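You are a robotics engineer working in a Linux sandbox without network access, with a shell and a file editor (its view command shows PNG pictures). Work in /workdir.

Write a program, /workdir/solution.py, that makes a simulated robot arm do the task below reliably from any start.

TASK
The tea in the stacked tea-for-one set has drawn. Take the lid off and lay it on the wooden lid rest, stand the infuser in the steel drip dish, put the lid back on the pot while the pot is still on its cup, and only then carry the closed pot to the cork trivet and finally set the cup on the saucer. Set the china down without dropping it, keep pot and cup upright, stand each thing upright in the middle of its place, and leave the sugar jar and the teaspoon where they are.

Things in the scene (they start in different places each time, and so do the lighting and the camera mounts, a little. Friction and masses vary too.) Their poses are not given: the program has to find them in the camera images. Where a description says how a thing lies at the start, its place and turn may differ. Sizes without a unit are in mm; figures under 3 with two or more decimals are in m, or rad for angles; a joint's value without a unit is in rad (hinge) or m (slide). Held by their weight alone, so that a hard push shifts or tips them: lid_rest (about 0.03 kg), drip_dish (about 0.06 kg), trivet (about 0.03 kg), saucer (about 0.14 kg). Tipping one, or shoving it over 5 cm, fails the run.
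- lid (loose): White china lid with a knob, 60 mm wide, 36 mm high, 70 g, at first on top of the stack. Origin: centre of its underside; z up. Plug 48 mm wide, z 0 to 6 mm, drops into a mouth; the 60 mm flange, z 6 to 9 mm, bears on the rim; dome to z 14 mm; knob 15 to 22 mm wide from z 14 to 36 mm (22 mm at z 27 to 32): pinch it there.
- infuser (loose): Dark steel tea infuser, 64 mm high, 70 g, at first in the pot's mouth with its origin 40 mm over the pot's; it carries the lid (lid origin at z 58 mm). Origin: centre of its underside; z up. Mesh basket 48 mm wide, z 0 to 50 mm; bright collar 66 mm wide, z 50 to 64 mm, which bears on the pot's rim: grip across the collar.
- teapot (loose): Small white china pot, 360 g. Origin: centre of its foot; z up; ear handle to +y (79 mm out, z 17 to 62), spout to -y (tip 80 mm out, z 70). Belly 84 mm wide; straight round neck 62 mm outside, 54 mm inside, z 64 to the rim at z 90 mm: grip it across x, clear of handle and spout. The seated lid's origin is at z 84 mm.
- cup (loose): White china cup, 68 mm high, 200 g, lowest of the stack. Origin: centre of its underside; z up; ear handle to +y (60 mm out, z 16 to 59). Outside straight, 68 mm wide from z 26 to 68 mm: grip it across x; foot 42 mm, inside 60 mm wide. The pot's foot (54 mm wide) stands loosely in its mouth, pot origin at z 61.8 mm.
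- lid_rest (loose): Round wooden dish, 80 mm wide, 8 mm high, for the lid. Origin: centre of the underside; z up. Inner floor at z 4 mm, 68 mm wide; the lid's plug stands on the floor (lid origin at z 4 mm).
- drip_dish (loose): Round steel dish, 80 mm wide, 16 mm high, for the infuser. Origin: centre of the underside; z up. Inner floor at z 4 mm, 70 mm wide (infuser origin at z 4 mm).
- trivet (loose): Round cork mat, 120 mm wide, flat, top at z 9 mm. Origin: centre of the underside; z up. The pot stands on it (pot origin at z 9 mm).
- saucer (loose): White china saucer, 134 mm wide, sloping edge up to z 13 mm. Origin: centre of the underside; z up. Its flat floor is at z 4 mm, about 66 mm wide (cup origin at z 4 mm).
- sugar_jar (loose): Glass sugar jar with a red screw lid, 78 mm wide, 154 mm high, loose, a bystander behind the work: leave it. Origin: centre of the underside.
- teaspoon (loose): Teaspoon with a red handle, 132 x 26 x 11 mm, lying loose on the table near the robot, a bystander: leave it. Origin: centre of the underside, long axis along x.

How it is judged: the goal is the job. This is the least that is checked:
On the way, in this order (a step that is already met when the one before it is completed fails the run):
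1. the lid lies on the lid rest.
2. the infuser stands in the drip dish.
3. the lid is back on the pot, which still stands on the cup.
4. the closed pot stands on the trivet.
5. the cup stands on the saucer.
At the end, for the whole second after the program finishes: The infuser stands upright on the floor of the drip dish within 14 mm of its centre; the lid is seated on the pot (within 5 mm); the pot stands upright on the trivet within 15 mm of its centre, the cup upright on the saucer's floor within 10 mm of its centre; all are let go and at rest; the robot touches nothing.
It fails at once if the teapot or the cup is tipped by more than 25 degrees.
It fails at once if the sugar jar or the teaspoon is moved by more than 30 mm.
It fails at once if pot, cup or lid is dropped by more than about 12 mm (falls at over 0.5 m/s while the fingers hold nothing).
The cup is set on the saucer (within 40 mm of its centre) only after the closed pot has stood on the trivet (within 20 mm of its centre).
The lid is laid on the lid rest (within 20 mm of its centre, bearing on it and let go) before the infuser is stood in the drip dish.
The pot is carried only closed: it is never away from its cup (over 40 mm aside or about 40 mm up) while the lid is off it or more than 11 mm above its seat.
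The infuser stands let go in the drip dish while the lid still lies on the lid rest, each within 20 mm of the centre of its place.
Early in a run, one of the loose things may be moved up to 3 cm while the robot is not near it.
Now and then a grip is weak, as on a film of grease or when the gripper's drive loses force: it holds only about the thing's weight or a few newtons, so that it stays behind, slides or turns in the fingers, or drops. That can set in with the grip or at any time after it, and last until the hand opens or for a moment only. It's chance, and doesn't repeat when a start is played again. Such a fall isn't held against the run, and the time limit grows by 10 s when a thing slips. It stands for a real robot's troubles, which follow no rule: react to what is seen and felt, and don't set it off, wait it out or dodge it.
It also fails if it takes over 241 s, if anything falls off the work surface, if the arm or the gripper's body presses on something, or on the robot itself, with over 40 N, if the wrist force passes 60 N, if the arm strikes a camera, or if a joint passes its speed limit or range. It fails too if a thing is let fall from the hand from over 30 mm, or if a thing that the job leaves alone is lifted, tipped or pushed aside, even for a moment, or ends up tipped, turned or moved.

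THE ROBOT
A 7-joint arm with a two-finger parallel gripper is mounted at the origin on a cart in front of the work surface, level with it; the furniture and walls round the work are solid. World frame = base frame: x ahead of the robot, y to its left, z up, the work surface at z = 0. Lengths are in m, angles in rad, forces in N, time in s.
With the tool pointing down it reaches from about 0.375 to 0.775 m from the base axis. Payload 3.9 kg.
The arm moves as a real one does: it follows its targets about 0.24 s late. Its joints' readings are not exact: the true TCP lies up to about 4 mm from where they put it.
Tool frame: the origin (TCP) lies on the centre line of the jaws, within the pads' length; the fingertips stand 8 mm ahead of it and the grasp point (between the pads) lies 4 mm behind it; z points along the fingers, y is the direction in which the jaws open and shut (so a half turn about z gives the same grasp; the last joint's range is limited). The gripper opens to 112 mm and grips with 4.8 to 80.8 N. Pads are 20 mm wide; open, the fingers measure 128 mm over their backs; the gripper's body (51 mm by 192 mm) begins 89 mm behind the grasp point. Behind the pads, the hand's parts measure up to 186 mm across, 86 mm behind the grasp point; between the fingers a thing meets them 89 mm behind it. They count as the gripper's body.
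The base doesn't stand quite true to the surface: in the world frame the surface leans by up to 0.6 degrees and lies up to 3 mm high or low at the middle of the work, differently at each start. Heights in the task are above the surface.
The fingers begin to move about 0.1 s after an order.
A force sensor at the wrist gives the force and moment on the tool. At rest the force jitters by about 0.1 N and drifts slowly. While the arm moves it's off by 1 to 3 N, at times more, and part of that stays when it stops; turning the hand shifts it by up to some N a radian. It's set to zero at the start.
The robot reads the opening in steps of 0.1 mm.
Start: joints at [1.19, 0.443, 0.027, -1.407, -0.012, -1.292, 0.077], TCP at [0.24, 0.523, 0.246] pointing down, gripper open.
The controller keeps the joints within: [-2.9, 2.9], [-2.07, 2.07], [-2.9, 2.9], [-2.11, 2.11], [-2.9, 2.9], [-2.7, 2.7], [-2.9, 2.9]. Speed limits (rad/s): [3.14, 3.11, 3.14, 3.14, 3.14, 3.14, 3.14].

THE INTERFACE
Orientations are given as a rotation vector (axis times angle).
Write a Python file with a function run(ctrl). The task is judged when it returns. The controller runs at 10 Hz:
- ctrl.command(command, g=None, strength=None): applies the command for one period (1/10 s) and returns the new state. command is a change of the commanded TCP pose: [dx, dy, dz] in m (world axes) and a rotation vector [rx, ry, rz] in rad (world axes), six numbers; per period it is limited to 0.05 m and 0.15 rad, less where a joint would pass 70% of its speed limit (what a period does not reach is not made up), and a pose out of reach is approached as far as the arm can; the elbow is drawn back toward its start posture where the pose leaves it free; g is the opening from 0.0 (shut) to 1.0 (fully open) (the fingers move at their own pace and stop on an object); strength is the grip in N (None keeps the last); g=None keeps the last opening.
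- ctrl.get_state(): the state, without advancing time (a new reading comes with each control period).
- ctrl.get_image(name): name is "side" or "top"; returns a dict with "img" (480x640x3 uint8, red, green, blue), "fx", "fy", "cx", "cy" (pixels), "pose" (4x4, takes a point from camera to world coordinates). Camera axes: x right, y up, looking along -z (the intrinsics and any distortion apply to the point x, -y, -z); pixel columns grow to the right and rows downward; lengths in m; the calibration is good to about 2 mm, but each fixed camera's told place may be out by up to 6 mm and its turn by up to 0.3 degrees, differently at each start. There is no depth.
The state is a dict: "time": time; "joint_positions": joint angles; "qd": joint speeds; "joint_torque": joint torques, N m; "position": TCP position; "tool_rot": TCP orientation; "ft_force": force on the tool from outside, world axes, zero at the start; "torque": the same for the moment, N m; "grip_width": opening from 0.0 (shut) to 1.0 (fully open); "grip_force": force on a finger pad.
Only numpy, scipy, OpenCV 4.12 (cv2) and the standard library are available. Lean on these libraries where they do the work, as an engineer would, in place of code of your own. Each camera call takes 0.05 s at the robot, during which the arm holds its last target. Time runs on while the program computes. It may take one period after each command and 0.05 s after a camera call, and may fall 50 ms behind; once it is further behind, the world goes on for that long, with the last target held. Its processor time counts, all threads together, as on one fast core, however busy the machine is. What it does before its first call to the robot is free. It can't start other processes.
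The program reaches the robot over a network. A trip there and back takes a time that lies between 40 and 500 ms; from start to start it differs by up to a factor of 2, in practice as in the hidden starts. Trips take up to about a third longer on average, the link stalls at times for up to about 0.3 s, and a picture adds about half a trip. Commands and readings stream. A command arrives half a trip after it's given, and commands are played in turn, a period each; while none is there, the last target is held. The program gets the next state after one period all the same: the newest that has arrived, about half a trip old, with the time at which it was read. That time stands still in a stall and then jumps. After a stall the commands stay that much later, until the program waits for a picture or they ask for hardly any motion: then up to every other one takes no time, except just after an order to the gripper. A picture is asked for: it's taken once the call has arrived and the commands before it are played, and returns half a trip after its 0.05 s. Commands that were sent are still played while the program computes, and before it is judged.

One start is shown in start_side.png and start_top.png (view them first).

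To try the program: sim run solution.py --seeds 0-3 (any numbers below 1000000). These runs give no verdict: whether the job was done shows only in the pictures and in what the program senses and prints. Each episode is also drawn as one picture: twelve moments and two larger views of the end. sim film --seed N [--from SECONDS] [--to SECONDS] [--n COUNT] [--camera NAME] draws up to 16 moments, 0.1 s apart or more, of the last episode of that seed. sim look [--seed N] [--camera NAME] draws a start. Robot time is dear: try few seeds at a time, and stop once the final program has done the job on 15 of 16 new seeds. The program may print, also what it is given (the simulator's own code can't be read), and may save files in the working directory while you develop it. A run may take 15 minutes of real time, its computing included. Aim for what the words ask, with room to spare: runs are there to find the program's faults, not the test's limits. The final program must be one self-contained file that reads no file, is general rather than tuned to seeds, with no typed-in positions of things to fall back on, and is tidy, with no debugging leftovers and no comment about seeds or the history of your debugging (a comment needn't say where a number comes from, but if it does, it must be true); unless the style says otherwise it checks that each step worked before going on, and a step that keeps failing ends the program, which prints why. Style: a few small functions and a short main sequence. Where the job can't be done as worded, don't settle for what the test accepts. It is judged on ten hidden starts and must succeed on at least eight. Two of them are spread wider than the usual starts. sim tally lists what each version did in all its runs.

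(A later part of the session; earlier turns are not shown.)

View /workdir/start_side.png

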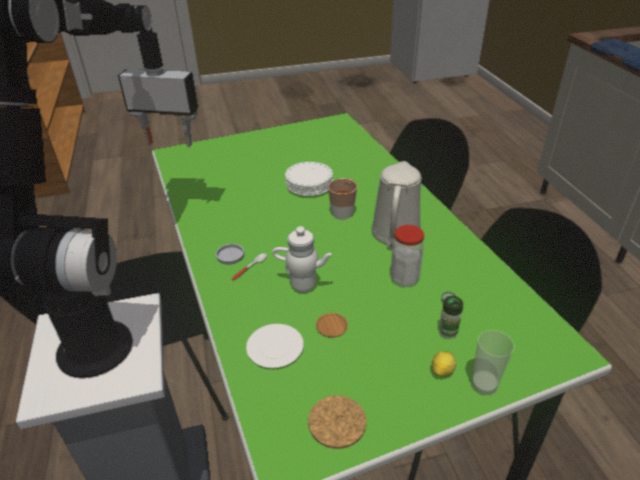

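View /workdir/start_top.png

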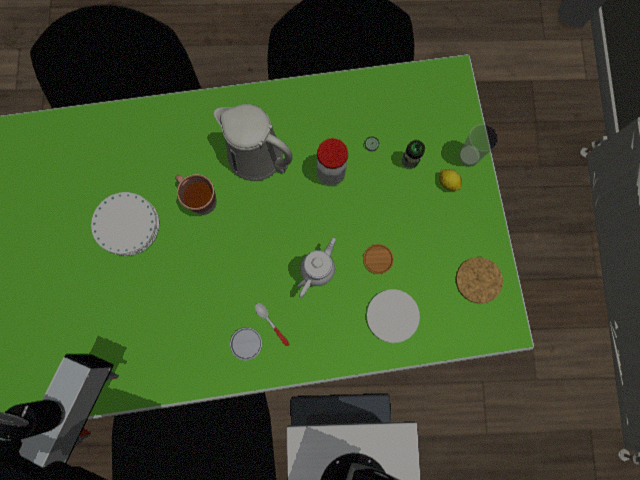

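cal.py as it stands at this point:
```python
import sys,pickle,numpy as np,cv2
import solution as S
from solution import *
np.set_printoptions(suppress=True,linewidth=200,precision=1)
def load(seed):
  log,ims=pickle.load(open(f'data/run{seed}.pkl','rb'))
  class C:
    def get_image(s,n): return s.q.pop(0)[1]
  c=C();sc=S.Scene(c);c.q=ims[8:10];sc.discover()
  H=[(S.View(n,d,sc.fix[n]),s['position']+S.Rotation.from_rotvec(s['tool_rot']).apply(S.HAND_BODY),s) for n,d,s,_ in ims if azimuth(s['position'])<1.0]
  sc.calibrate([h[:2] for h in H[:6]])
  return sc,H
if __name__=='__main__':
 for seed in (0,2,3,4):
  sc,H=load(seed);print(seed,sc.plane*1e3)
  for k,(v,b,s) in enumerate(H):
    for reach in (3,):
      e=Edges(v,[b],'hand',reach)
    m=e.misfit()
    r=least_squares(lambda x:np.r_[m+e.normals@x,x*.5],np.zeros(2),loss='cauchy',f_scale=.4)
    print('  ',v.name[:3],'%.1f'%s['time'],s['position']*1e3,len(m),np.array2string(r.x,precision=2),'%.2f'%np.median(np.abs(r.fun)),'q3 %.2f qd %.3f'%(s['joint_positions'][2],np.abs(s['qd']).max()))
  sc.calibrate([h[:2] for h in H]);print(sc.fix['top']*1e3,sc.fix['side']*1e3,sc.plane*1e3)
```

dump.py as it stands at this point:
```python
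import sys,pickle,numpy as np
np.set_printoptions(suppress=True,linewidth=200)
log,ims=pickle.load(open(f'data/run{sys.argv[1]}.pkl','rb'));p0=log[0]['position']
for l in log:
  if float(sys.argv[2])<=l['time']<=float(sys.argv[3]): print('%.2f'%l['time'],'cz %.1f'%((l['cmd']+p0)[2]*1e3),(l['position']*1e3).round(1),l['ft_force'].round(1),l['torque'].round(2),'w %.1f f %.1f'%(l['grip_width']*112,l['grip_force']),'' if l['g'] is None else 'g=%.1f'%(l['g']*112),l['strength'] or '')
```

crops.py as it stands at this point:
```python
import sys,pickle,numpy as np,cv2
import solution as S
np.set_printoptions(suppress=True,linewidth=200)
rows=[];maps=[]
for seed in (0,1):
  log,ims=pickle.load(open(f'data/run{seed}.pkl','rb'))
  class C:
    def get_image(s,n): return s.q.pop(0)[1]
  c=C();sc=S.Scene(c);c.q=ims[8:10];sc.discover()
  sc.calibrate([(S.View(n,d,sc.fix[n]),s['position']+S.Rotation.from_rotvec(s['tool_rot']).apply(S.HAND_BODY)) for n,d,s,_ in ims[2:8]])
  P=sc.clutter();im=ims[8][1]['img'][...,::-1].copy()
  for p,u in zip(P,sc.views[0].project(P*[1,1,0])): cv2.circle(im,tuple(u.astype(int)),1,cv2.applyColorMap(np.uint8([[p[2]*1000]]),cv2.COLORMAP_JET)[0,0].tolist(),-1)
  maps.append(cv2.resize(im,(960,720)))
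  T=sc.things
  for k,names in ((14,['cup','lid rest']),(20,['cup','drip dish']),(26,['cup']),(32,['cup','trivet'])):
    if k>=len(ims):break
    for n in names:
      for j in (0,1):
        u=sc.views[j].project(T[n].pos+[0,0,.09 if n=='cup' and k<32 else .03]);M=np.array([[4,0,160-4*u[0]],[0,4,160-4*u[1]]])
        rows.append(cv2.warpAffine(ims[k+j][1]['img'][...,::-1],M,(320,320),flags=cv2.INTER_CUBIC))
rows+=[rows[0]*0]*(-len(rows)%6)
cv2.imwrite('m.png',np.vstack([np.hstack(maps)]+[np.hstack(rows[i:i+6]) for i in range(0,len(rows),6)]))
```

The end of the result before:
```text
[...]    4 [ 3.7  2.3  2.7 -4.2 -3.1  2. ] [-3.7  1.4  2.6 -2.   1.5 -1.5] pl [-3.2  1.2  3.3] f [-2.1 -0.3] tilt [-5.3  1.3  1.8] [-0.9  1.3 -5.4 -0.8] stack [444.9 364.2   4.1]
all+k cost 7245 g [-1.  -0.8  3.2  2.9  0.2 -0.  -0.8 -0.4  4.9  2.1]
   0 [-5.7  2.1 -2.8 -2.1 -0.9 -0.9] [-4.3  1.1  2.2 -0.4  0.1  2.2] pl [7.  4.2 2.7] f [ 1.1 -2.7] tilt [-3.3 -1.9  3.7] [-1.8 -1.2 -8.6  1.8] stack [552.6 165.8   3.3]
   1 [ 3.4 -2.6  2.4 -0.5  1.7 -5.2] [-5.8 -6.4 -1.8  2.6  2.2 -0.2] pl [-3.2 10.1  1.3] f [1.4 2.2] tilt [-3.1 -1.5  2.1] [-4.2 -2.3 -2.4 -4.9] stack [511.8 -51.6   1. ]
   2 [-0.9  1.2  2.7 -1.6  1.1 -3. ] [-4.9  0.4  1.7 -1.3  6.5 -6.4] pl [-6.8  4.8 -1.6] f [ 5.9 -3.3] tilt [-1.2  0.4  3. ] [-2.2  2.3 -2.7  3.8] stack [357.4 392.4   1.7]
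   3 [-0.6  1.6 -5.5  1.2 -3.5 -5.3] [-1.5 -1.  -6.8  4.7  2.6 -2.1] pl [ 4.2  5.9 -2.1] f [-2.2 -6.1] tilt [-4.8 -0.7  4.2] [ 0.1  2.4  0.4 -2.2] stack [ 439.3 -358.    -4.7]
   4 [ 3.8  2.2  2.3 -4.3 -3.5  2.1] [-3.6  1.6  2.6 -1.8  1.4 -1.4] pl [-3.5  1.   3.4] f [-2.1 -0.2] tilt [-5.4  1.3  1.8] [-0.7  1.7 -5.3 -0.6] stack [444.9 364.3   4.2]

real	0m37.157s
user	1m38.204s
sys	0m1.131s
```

```bash
cd /workdir; cat > cal3.py <<'E'
from cal import *
S.HAND_BODY=MM*np.array(list(product((-25.3, 25.3), (-95, 95), (-99.5, -201.7))))
rows=[]
for seed in (2,3):
  sc,H=load(seed);sc.calibrate([h[:2] for h in H]);T=sc.things
  log,ims=pickle.load(open(f'data/run{seed}.pkl','rb'))
  gf=np.array([l['grip_force'] for l in log]);on=np.flatnonzero((gf[1:]>3)&(gf[:-1]<=3))+1;off=np.flatnonzero((gf[1:]<=3)&(gf[:-1]>3))
  for k,(n,pl) in enumerate(STEPS):
    if k>=len(off):break
    th=T[n];a,b=log[on[k]+2],log[off[k]]
    V=[View(m,d,sc.fix[m]) for m,d,s,_ in ims[14+6*k:16+6*k]]
    hv=View('side',ims[13+6*k][1],sc.fix['side']);hs=ims[13+6*k][2]
    pcs=sc.pile_pieces(th)
    p,sup=fit(V,pcs,'grey',th.seat(T[pl]),2*MM)
    pt,_=fit(V[:1],pcs,'grey',th.seat(T[pl]))
    h0=hs['position']-th.grip.z*UP;e=Edges(hv,[q+h0 for q in pcs],'grey',3);m=e.misfit()
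    r=least_squares(lambda x:np.r_[m+e.normals@x,x*.5],np.zeros(2),loss='cauchy',f_scale=.4)
    print(seed,n,'pick-thing',(a['position']-th.grip.z*UP-th.pos)*1e3,'contact',(b['position']-th.grip.z*UP-th.seat(T[pl]))*1e3,'vis-tcp',(p+th.grip.z*UP-b['position'])*1e3,'top',(pt+th.grip.z*UP-b['position'])*1e3,'held px',r.x,len(m),'F',b['ft_force'],'w %.1f'%(b['grip_width']*112))
    th.on=T[pl];sc.put(th,p)
    for i in (11,13):
      _,d,s,_=ims[i+6*k];u=hv.project(s['position']);M=np.array([[8,0,240-8*u[0]],[0,8,200-8*u[1]]]);im=cv2.warpAffine(d['img'][...,::-1],M,(480,480),flags=cv2.INTER_CUBIC)
      w=s['grip_width']*56;R=Rotation.from_rotvec(s['tool_rot'])
      sol=[s['position']+R.apply(MM*np.array(list(product((-10,10),(g*w,g*(w+8)),(8,-20))))) for g in (1,-1)]+([q+h0 for q in pcs] if i==13 else [])
      for q in hv.project(outline(hv,sol)[0]): cv2.circle(im,tuple(np.round(M@np.r_[q,1]).astype(int)),1,(255,0,255),-1)
      rows.append(im)
cv2.imwrite('m.png',np.vstack([np.hstack(rows[i:i+4]) for i in range(2,18,4)]))
E
python3 cal3.py; python3 dump.py 2 62 66.5
```

View /workdir/m.png

```text
2 lid pick-thing [-0.7 -0.1  0.9] contact [-1.4 -1.7  2.3] vis-tcp [ 0.1 -0.1 10.8] top [ 1.6  0.8 -2.3] held px [-0.8 -3.6] 7 F [-4.3 -0.2 13.9] w 20.5
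2 infuser pick-thing [-1.  -2.5  1.2] contact [-0.7 -1.9  2.4] vis-tcp [ 6.8 14.4 -9.5] top [-3.3 17.2 -2.4] held px [-2.4  0.6] 18 F [-3.2  2.2 19.2] w 64.2
2 lid pick-thing [ -2.   -2.9 -11.1] contact [-1.1 -1.7 -0. ] vis-tcp [ 2.5 11.4 11. ] top [-9.6 -5.8  0. ] held px [-1.9 -0.5] 14 F [-1.  -0.6  7.7] w 20.5
2 pot pick-thing [-0.9 -1.2  0.8] contact [-1.  -1.9  3.2] vis-tcp [ 3.8  5.7 -2.5] top [ 1.   1.9 -3.2] held px [-2.8 -0.1] 24 F [-3.3  0.7 13.8] w 60.9
2 cup pick-thing [-0.8  0.8  1.6] contact [-1.3 -1.8  3.3] vis-tcp [ 1.9 18.2 -2.9] top [ 3.   2.2 -3.3] held px [0.7 2.9] 23 F [-1.6  0.3  9. ] w 66.5
3 lid pick-thing [-1.1 -1.2  0.5] contact [ 0.3 -0.6 -1.7] vis-tcp [-0.8  0.4 16.5] top [ 1.9 -2.   1.7] held px [2.9 0.3] 5 F [ 0.1 -0.3 -0.7] w 20.5
3 infuser pick-thing [-0.6 -0.4 -2.6] contact [-0.3 -0.6 -3.4] vis-tcp [ 6.6 19.   1.8] top [0.3 0.6 3.4] held px [-2.5  0.1] 5 F [-0.5  0.8  6.2] w 65.3
3 lid pick-thing [  0.3  -1.6 -15.2] contact [-0.  -1.8  0.2] vis-tcp [ 7.   4.3 -1.8] top [ 1.5  1.7 -0.2] held px [-0.6  1.5] 3 F [-1.2  1.4 16.8] w 20.5
3 pot pick-thing [-0.6 -0.5 -1.7] contact [-0.6 -0.9 -2.7] vis-tcp [-1.2  0.3 18.9] top [ 3.2 -0.3  2.7] held px [-0.1  4.2] 22 F [-1.8  1.3  2.7] w 60.7
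62.09 cz 62.7 [ 539.8 -243.    71.1] [-0.6 -0.1 -0.5] [ 0.   -0.01 -0.01] w 64.2 f 10.0  
62.20 cz 62.5 [ 539.4 -242.9   68.6] [-0.3 -0.1 -0.8] [ 0.    0.   -0.01] w 64.2 f 10.0  
62.30 cz 62.3 [ 539.  -242.7   66.3] [-0.5 -0.2 -1.1] [-0.   -0.   -0.01] w 64.2 f 10.0  
62.38 cz 62.1 [ 538.8 -242.7   65.1] [-0.2 -0.1 -0.9] [ 0. -0. -0.] w 64.2 f 10.0  
62.46 cz 61.9 [ 538.8 -242.6   64.5] [-0.1 -0.2 -0.9] [0.01 0.   0.  ] w 64.2 f 10.0  
62.55 cz 61.7 [ 538.7 -242.6   64. ] [-0.4 -0.1 -0.6] [-0. -0.  0.] w 64.2 f 10.0  
62.71 cz 61.5 [ 538.7 -242.6   63.5] [-0.4 -0.3 -0.7] [ 0.  0. -0.] w 64.2 f 10.0  
62.81 cz 61.3 [ 538.6 -242.6   63.2] [-0.3 -0.2 -0.8] [ 0.01 -0.   -0.01] w 64.2 f 10.0  
62.88 cz 61.1 [ 538.6 -242.6   63. ] [-0.3 -0.1 -0.8] [ 0.   -0.01 -0.  ] w 64.2 f 10.0  
62.98 cz 60.9 [ 538.7 -242.6   62.9] [-0.3 -0.  -0.7] [ 0.   -0.01 -0.01] w 64.2 f 10.0  
63.03 cz 60.7 [ 538.6 -242.6   62.7] [-0.2 -0.  -0.8] [ 0.   -0.01 -0.  ] w 64.2 f 10.0  
63.13 cz 60.5 [ 538.6 -242.6   62.5] [-0.3 -0.  -0.6] [ 0.   -0.01 -0.01] w 64.2 f 10.0  
63.31 cz 60.3 [ 538.6 -242.6   62.2] [-0.2 -0.  -0.8] [ 0. -0. -0.] w 64.2 f 10.0  
63.38 cz 60.1 [ 538.6 -242.7   62.1] [-0.2 -0.1 -0.7] [ 0.01 -0.    0.  ] w 64.2 f 10.0  
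63.51 cz 59.9 [ 538.6 -242.6   61.8] [-0.1 -0.2 -0.7] [ 0. -0. -0.] w 64.2 f 10.0  
63.61 cz 59.7 [ 538.6 -242.6   61.6] [-0.1 -0.2 -0.6] [ 0.  0. -0.] w 64.2 f 10.0  
63.71 cz 59.5 [ 538.6 -242.6   61.5] [-0.2 -0.3 -0.6] [-0.    0.    0.01] w 64.2 f 10.0  
63.78 cz 59.3 [ 538.6 -242.6   61.3] [-0.2 -0.2 -0.7] [-0. -0.  0.] w 64.2 f 10.0  
63.88 cz 59.1 [ 538.7 -242.7   61.2] [-0.2 -0.2 -0.3] [ 0. -0. -0.] w 64.2 f 10.0  
63.99 cz 58.9 [ 538.8 -242.7   61.1] [-0.3 -0.   1.6] [ 0.06  0.01 -0.01] w 64.2 f 10.0  
64.12 cz 61.1 [ 538.9 -242.8   61.1] [-0.3  0.1  4.6] [ 0.17  0.04 -0.  ] w 64.2 f 10.0  
64.17 cz 61.1 [ 539.  -242.8   61.1] [-0.5  0.3  6.6] [ 0.23  0.07 -0.  ] w 64.2 f 10.0  
64.24 cz 61.1 [ 539.  -242.8   61. ] [-0.8  0.5  8.4] [ 0.32  0.12 -0.  ] w 64.2 f 10.0  
64.40 cz 61.1 [ 539.1 -242.9   61. ] [-1.2  1.  12.2] [0.47 0.17 0.  ] w 64.2 f 10.0  
64.51 cz 61.1 [ 539.1 -242.9   60.9] [-1.4  1.3 14.7] [0.59 0.27 0.  ] w 64.2 f 10.0 g=90.0 
64.61 cz 61.1 [ 539.1 -243.    60.9] [-2.1  1.2 15.7] [0.55 0.38 0.01] w 64.2 f 10.0  
64.62 cz 61.1 [ 539.2 -243.    60.9] [-2.5  1.9 16.6] [0.67 0.41 0.01] w 64.2 f 10.0  
64.72 cz 61.1 [ 539.2 -243.    60.9] [-2.8  2.1 17.7] [0.7  0.53 0.01] w 64.2 f 10.0  
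64.90 cz 61.1 [ 539.3 -243.1   60.9] [-3.2  2.2 19.2] [0.69 0.59 0.  ] w 64.2 f 10.1  
65.00 cz 61.1 [ 538.9 -242.8   60.4] [ 0.4 -0.5  0.9] [-0.04 -0.08 -0.  ] w 67.7 f 0.0  
65.09 cz 61.1 [ 538.6 -242.4   60.1] [-0.1 -0.1  0. ] [ 0.   -0.01 -0.  ] w 77.8 f 0.0  
65.20 cz 66.4 [ 538.6 -242.6   60.1] [-0.4 -0.1 -0.1] [-0.01 -0.01 -0.  ] w 88.2 f 0.0  
65.30 cz 76.9 [ 538.6 -242.7   60.1] [-0.2  0.1 -0.2] [-0.   -0.01 -0.  ] w 89.8 f 0.0  
65.39 cz 92.6 [ 538.7 -242.6   60. ] [-0.4 -0.  -0.2] [-0.    0.    0.01] w 90.0 f 0.0  
65.49 cz 113.6 [ 538.8 -242.7   60.1] [-0.3 -0.  -0.2] [-0.   -0.01 -0.01] w 90.0 f 0.0  
65.59 cz 139.9 [ 538.8 -242.7   60. ] [-0.4 -0.  -0.1] [-0.   -0.01 -0.01] w 90.0 f 0.0  
65.67 cz 166.2 [ 538.6 -242.6   60.1] [-0.4 -0.1 -0.5] [ 0. -0.  0.] w 90.0 f 0.0  
65.75 cz 192.4 [ 537.8 -242.3   61.5] [ 0.2  0.2 -0.5] [-0.01 -0.03 -0.01] w 90.0 f 0.0  
65.81 cz 213.5 [ 536.8 -241.9   63.8] [-0.2 -0.1 -0.5] [ 0.   -0.04 -0.  ] w 90.0 f 0.0  
66.00 cz 229.2 [ 536.2 -241.7   83.3] [ 0.3 -0.4 -1.3] [-0.   -0.01 -0.  ] w 90.0 f 0.0  
66.09 cz 239.7 [ 537.2 -242.    99.3] [-0.  -0.2 -1.3] [-0.   -0.02 -0.01] w 90.0 f 0.0  
66.20 cz 245.0 [ 537.6 -242.2  122.3] [-0.4  0.1 -0.8] [-0.   -0.01  0.  ] w 90.0 f 0.0  
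66.30 cz 245.0 [ 538.  -242.3  146.4] [ 0.3 -0.  -0.5] [-0.   -0.01 -0.01] w 90.0 f 0.0  
66.40 cz 245.0 [ 538.3 -242.5  171.2] [ 0.1 -0.5 -0.2] [-0.   -0.01 -0.  ] w 90.0 f 0.0  
66.50 cz 245.0 [ 538.5 -242.5  194. ] [-0.6 -0.  -0.4] [ 0.   -0.01  0.  ] w 90.0 f 0.0
```

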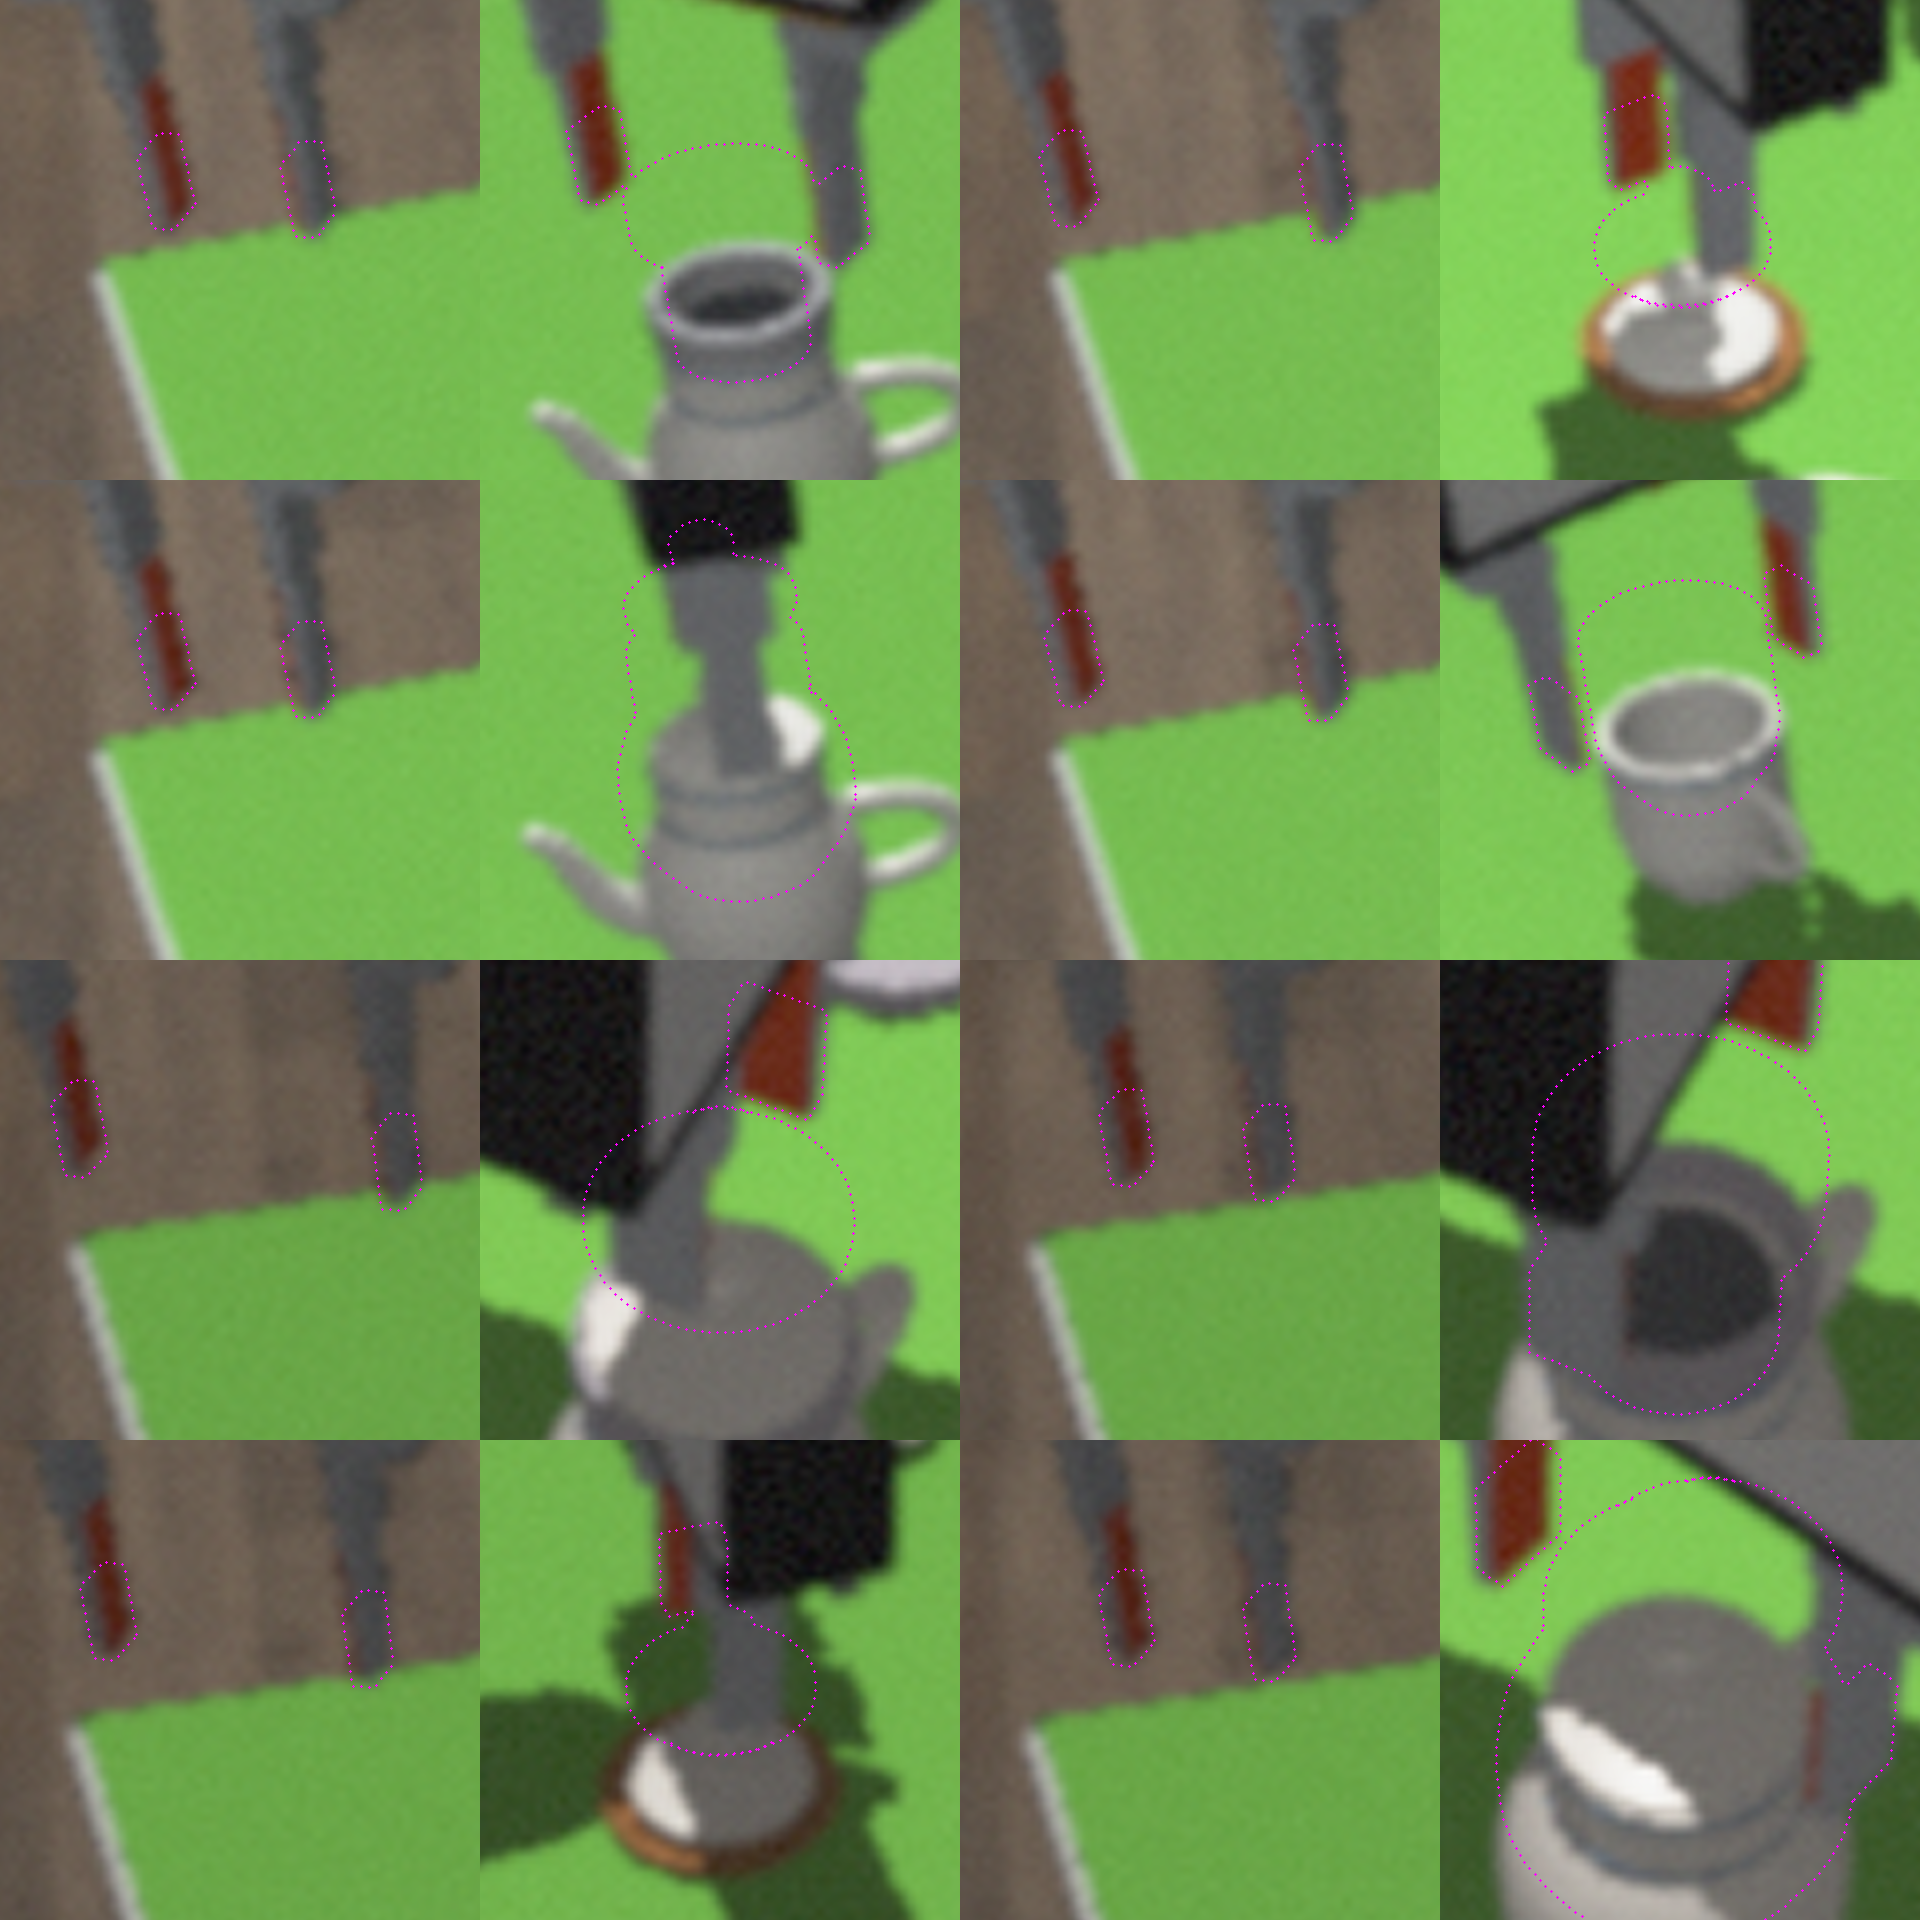

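```bash
cd /workdir; sed -i 's/ims\[14+6\*k:16+6\*k\]/ims[16+6*k:18+6*k]/; s/ims\[13+6\*k\]/ims[15+6*k]/g; s/for i in (11,13)/for i in (15,17)/; s/if i==13/if i==15/' cal3.py
sed -i "s/u=hv.project(s\['position'\]);/u=hv.project(hs['position']);/; s/if i==15 else \[\])/if i==15 else [q+p for q in pcs])/" cal3.py; python3 cal3.py
```

View /workdir/m.png

```text
2 lid pick-thing [-0.7 -0.1  0.9] contact [-1.4 -1.7  2.3] vis-tcp [-0.2 -0.9 -2.8] top [-0.3 -0.7 -2.3] held px [0.3 1. ] 69 F [-4.3 -0.2 13.9] w 20.5
2 infuser pick-thing [-1.  -2.5  1.2] contact [-0.7 -1.9  2.4] vis-tcp [ 2.4 -2.  -3.4] top [ 2.6 -1.7 -2.4] held px [0.8 1.4] 37 F [-3.2  2.2 19.2] w 64.2
2 lid pick-thing [-1.7 -2.1  2.5] contact [-1.1 -1.7 -0. ] vis-tcp [2.1 2.  0.1] top [1.7 2.1 0. ] held px [ 0.8 -0.4] 31 F [-1.  -0.6  7.7] w 20.5
2 pot pick-thing [-0.9 -1.2  0.8] contact [-1.  -1.9  3.2] vis-tcp [ 1.6 -0.8 -3.6] top [ 1.7 -0.7 -3.2] held px [0.5 2.1] 99 F [-3.3  0.7 13.8] w 60.9
2 cup pick-thing [-0.8  0.8  1.6] contact [-1.3 -1.8  3.3] vis-tcp [-1.3  0.5 -3.2] top [ 1.3  1.8 -3.3] held px [-0.8  0.5] 39 F [-1.6  0.3  9. ] w 66.5
3 lid pick-thing [-1.1 -1.2  0.5] contact [ 0.3 -0.6 -1.7] vis-tcp [ 0.  -0.7 -0.5] top [-0.1 -0.5  1.7] held px [-0.1  0.1] 70 F [ 0.1 -0.3 -0.7] w 20.5
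3 infuser pick-thing [-0.6 -0.4 -2.6] contact [-0.3 -0.6 -3.4] vis-tcp [-0.7 -0.3  2.8] top [-0.7 -0.2  3.4] held px [ 0.2 -1.1] 41 F [-0.5  0.8  6.2] w 65.3
3 lid pick-thing [-0.5 -0.6  1.8] contact [-0.  -1.8  0.2] vis-tcp [-1.3  2.1  0.7] top [-0.   1.8 -0.2] held px [-0.6  0.4] 16 F [-1.2  1.4 16.8] w 20.5
3 pot pick-thing [-0.6 -0.5 -1.7] contact [-0.6 -0.9 -2.7] vis-tcp [-0.6  0.9  1.9] top [-1.2  0.9  2.7] held px [-0.2 -0.3] 111 F [-1.8  1.3  2.7] w 60.7
```

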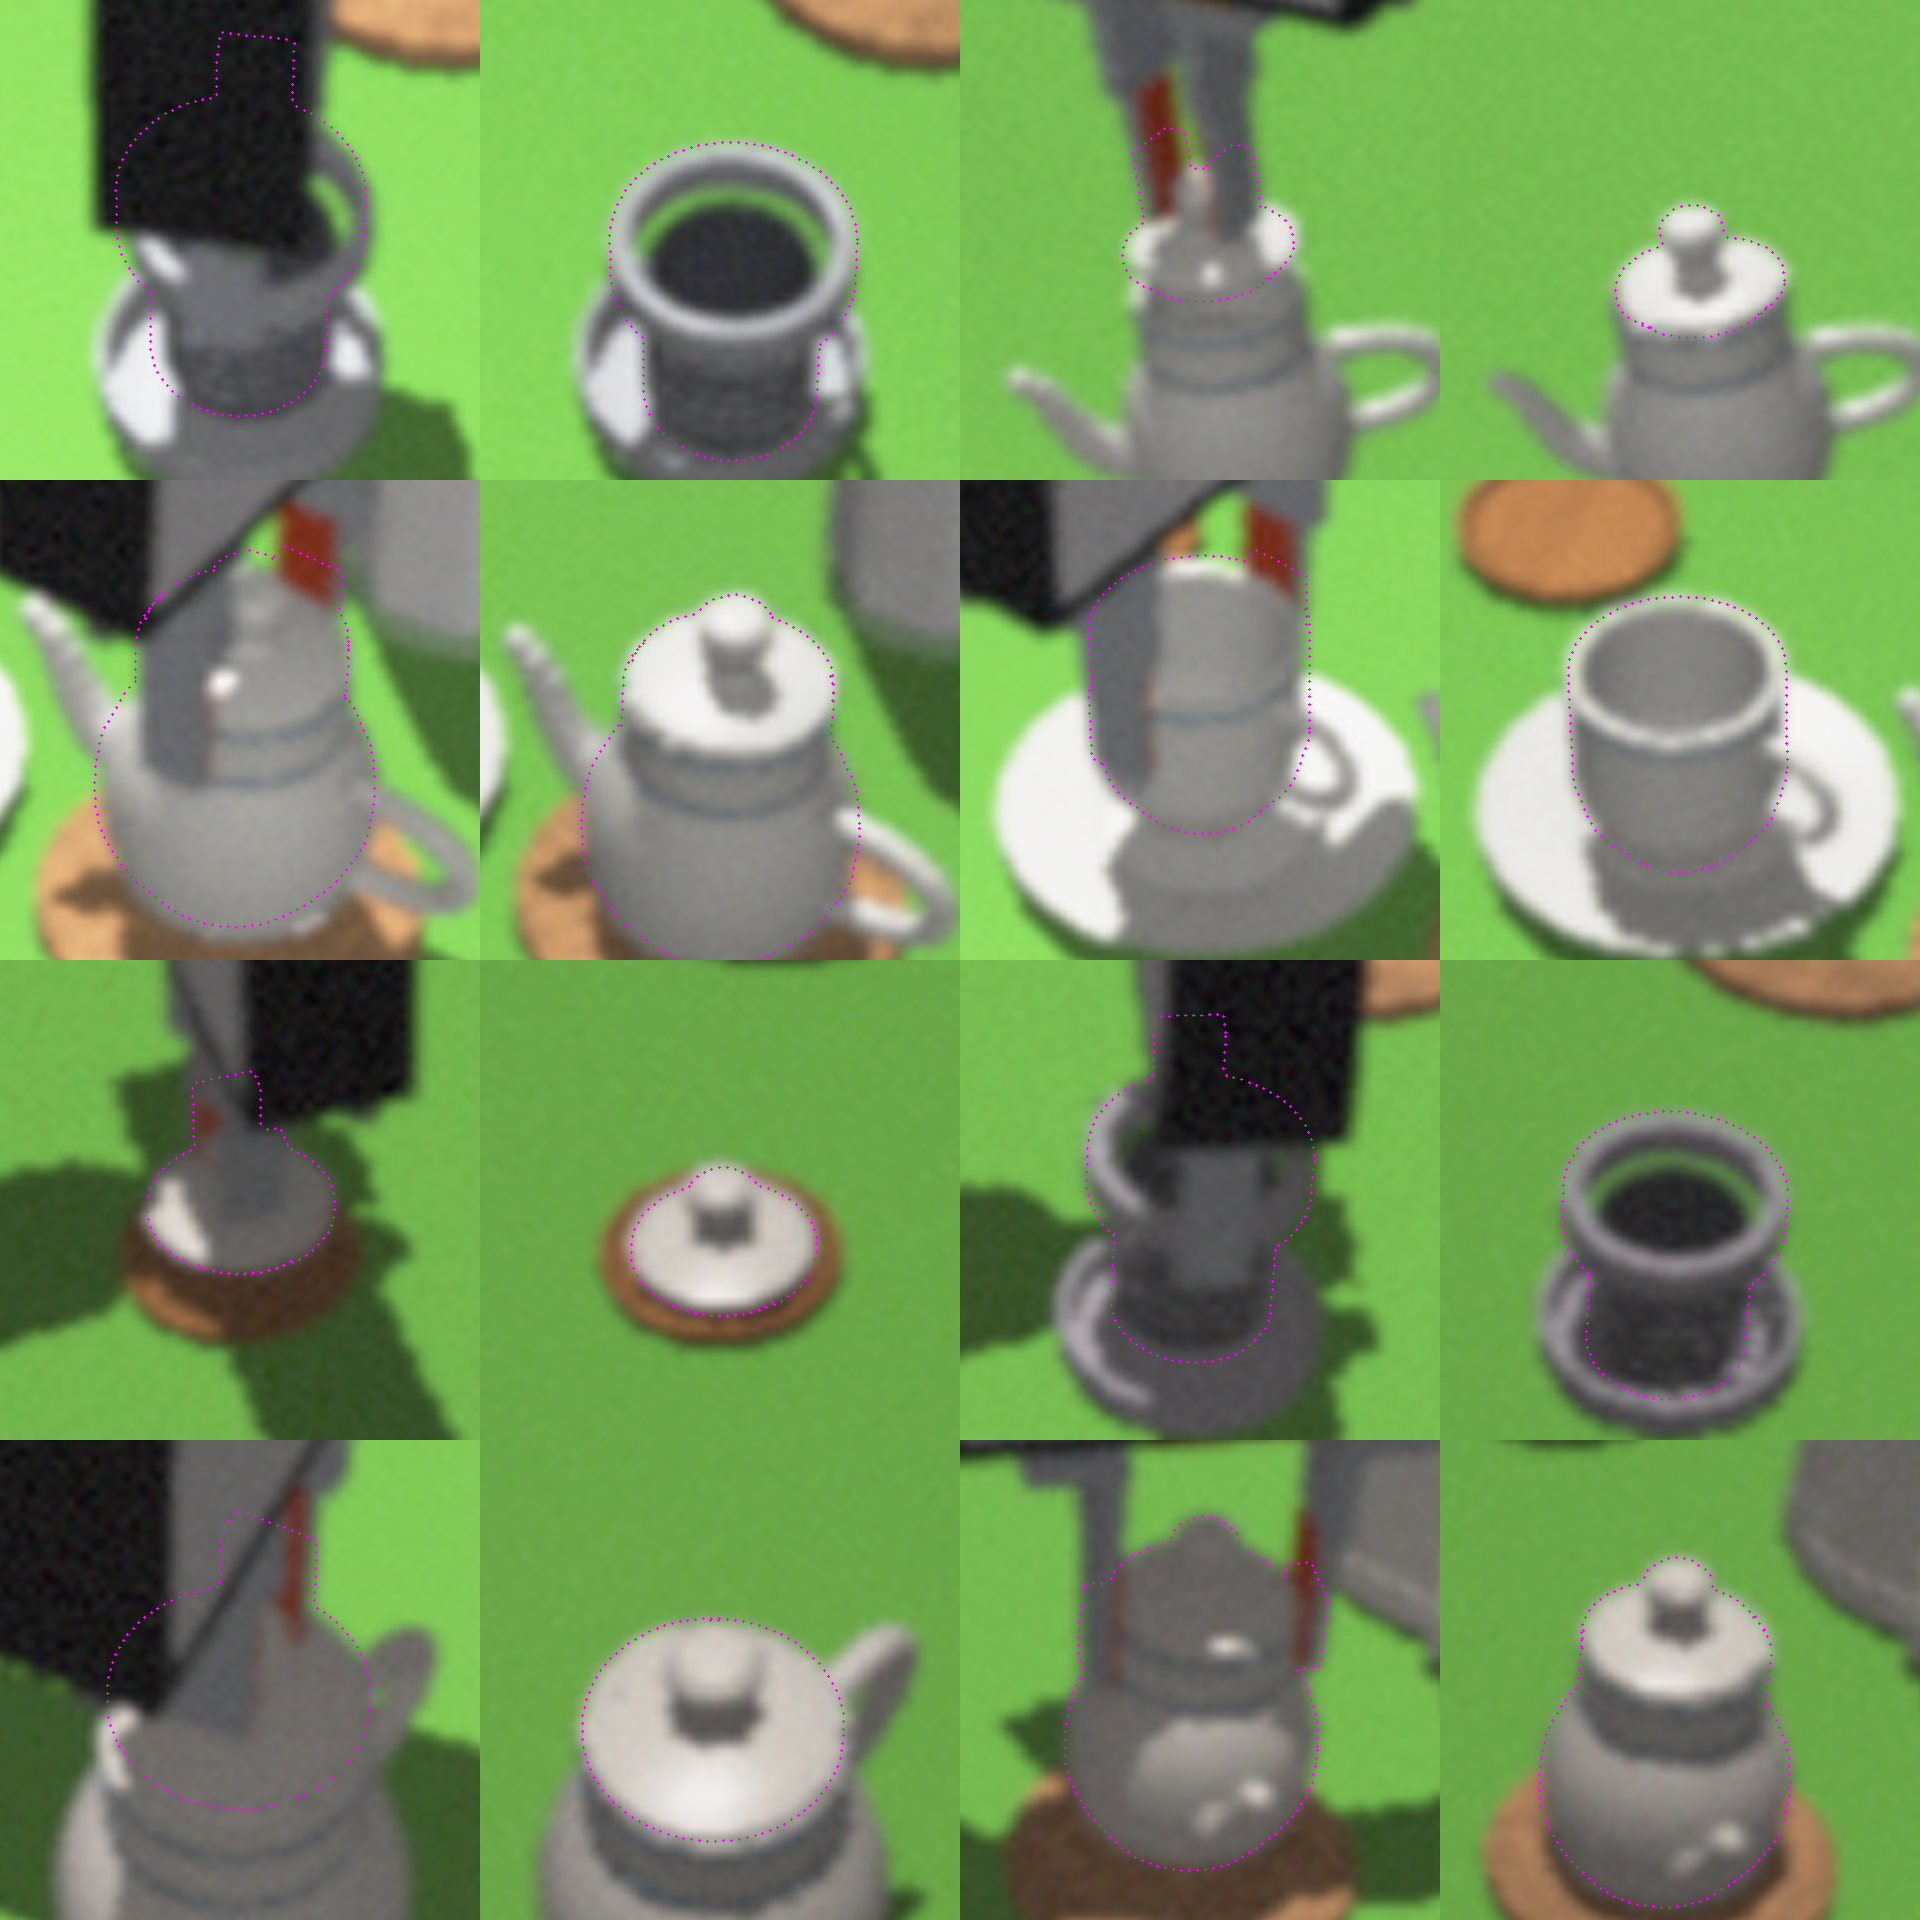

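```bash
cd /workdir; cat > kin.py <<'E'
import pickle,numpy as np
from scipy.spatial.transform import Rotation as R
from scipy.optimize import least_squares
L=sum([pickle.load(open(f'data/run{s}.pkl','rb'))[0][::15] for s in (2,3)],[])
Q=np.array([l['joint_positions'] for l in L]);P=np.array([l['position'] for l in L]);Z=R.from_rotvec([l['tool_rot'] for l in L]).apply([0,0,1])
def fk(x,Q):
  a=R.from_euler('ZYZ',Q[:,:3]);b=a*R.from_euler('y',-Q[:,3:4])
  return np.array([0,0,x[0]])+a.apply([x[4],x[5],x[1]])+b.apply([x[6],0,x[2]])+x[3]*Z
r=least_squares(lambda x:(fk(x,Q)-P).ravel(),[.3,.4,.4,.4,0,0,0]);print(r.x.round(4),np.abs(r.fun).max());x=r.x
for z in (0,.05,.1,.15,.19,.22,.245,.26,.3): print(z,np.sqrt((np.hypot(x[1],x[4])+np.hypot(x[2],x[6]))**2-(z+x[3]-x[0])**2).round(3))
print(Q.min(0),Q.max(0))
for l in L:
  if np.hypot(*l['position'][:2])>.65 and l['position'][2]>.15:print(l['position'],l['joint_positions'].round(2))
log,_=pickle.load(open('data/probe1.pkl','rb'));l=log[-12];print(l['ft_force'],l['torque'])
for s in (0,):
  log,_=pickle.load(open(f'data/run{s}.pkl','rb'));l=min(log,key=lambda l:l['joint_positions'][3]);print(l['position'],l['joint_positions'])
E
python3 kin.py; python3 dump.py 0 99.8 101.8
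```

```text
[ 0.0687  0.4651  0.3909  0.1246  0.0018 -0.0391  0.009 ] 0.02393124099474747
0 0.854
0.05 0.85
0.1 0.842
0.15 0.831
0.19 0.82
0.22 0.81
0.245 0.802
0.26 0.796
0.3 0.779
[-0.6104962   0.29386232 -0.28367969 -1.95705651 -0.15705256 -1.41024701
 -2.1261932 ] [ 1.18990207  0.78291646  0.40762209 -1.11850787  0.13841675 -0.6487418
  0.87654504]
[ 0.65356757 -0.09199582  0.24113698] [-0.13  0.62  0.09 -1.13 -0.05 -1.4   0.88]
[0.63024064 0.19492226 0.2472254 ] [ 0.3   0.62  0.11 -1.12 -0.06 -1.41 -1.04]
[-9.34675797 -2.89888123 35.33305954] [-0.66766094  2.28979798 -0.00287813]
[ 0.427878   -0.07186573  0.06416108] [ 0.06629653  0.44799775 -0.18257052 -1.99663214  0.12126088 -0.70576501
 -0.01481918]
99.87 cz 177.2 [550.1 173.  186.2] [ 0.9 -0.3 -0.3] [ 0.   -0.04 -0.01] w 20.5 f 10.0  
99.97 cz 177.0 [549.4 172.7 183.9] [ 0.8 -0.2 -0.4] [-0.01 -0.02 -0.01] w 20.5 f 10.0  
100.05 cz 176.8 [548.7 172.5 182.1] [ 0.9 -0.2 -0.8] [-0.01 -0.02 -0.01] w 20.5 f 10.0  
100.20 cz 176.6 [548.3 172.3 179.9] [ 0.7 -0.3 -0.9] [-0.02 -0.02 -0.  ] w 20.5 f 10.0  
100.30 cz 176.4 [548.1 172.3 179. ] [ 0.5 -0.3 -0.7] [-0.   -0.02 -0.  ] w 20.5 f 10.0  
100.40 cz 176.2 [548.  172.2 178.5] [ 0.8 -0.2 -0.7] [-0.01 -0.02 -0.  ] w 20.5 f 10.0  
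100.51 cz 176.0 [548.  172.2 178.1] [ 0.6 -0.3  0.2] [-0.01  0.01 -0.  ] w 20.5 f 10.0  
100.59 cz 175.8 [548.  172.2 178. ] [ 0.3 -0.3  1. ] [-0.    0.03 -0.  ] w 20.5 f 10.0  
100.69 cz 178.0 [548.  172.2 177.9] [ 0.2 -0.4  1.9] [ 0.01  0.07 -0.  ] w 20.5 f 10.0  
100.79 cz 178.0 [548.  172.2 177.7] [ 0.1 -0.4  2.7] [0.04 0.09 0.  ] w 20.5 f 10.0  
100.92 cz 178.0 [548.  172.2 177.4] [-0.1 -0.3  3.7] [0.08 0.1  0.01] w 20.5 f 10.0  
101.03 cz 178.0 [548.1 172.3 177.3] [-0.  -0.4  4.5] [0.12 0.11 0.01] w 20.5 f 10.0  
101.12 cz 178.0 [548.1 172.3 177.1] [ 0.  -0.2  4.3] [0.04 0.1  0.  ] w 20.5 f 10.0 g=46.0 
101.23 cz 178.0 [548.  172.1 176.9] [ 0.4 -0.8  2.5] [-0.03  0.01  0.  ] w 20.5 f 10.0  
101.33 cz 178.0 [548.  172.  176.9] [ 0.5 -0.7  2.6] [-0.03  0.01  0.  ] w 20.5 f 10.0  
101.40 cz 178.0 [548.  171.9 176.9] [ 0.5 -0.7  2.5] [-0.02  0.01 -0.  ] w 20.5 f 10.0  
101.47 cz 178.0 [547.8 172.1 176.9] [ 0.6 -0.5  2.5] [-0.02  0.   -0.  ] w 20.5 f 10.0  
101.56 cz 178.0 [547.6 172.  176.9] [ 0.6 -0.8 -0.1] [-0.09 -0.01 -0.01] w 21.4 f 0.3  
101.71 cz 178.0 [546.9 171.8 176.9] [ 1.  -0.3  0.2] [-0.01 -0.04 -0.01] w 37.0 f 0.0
```

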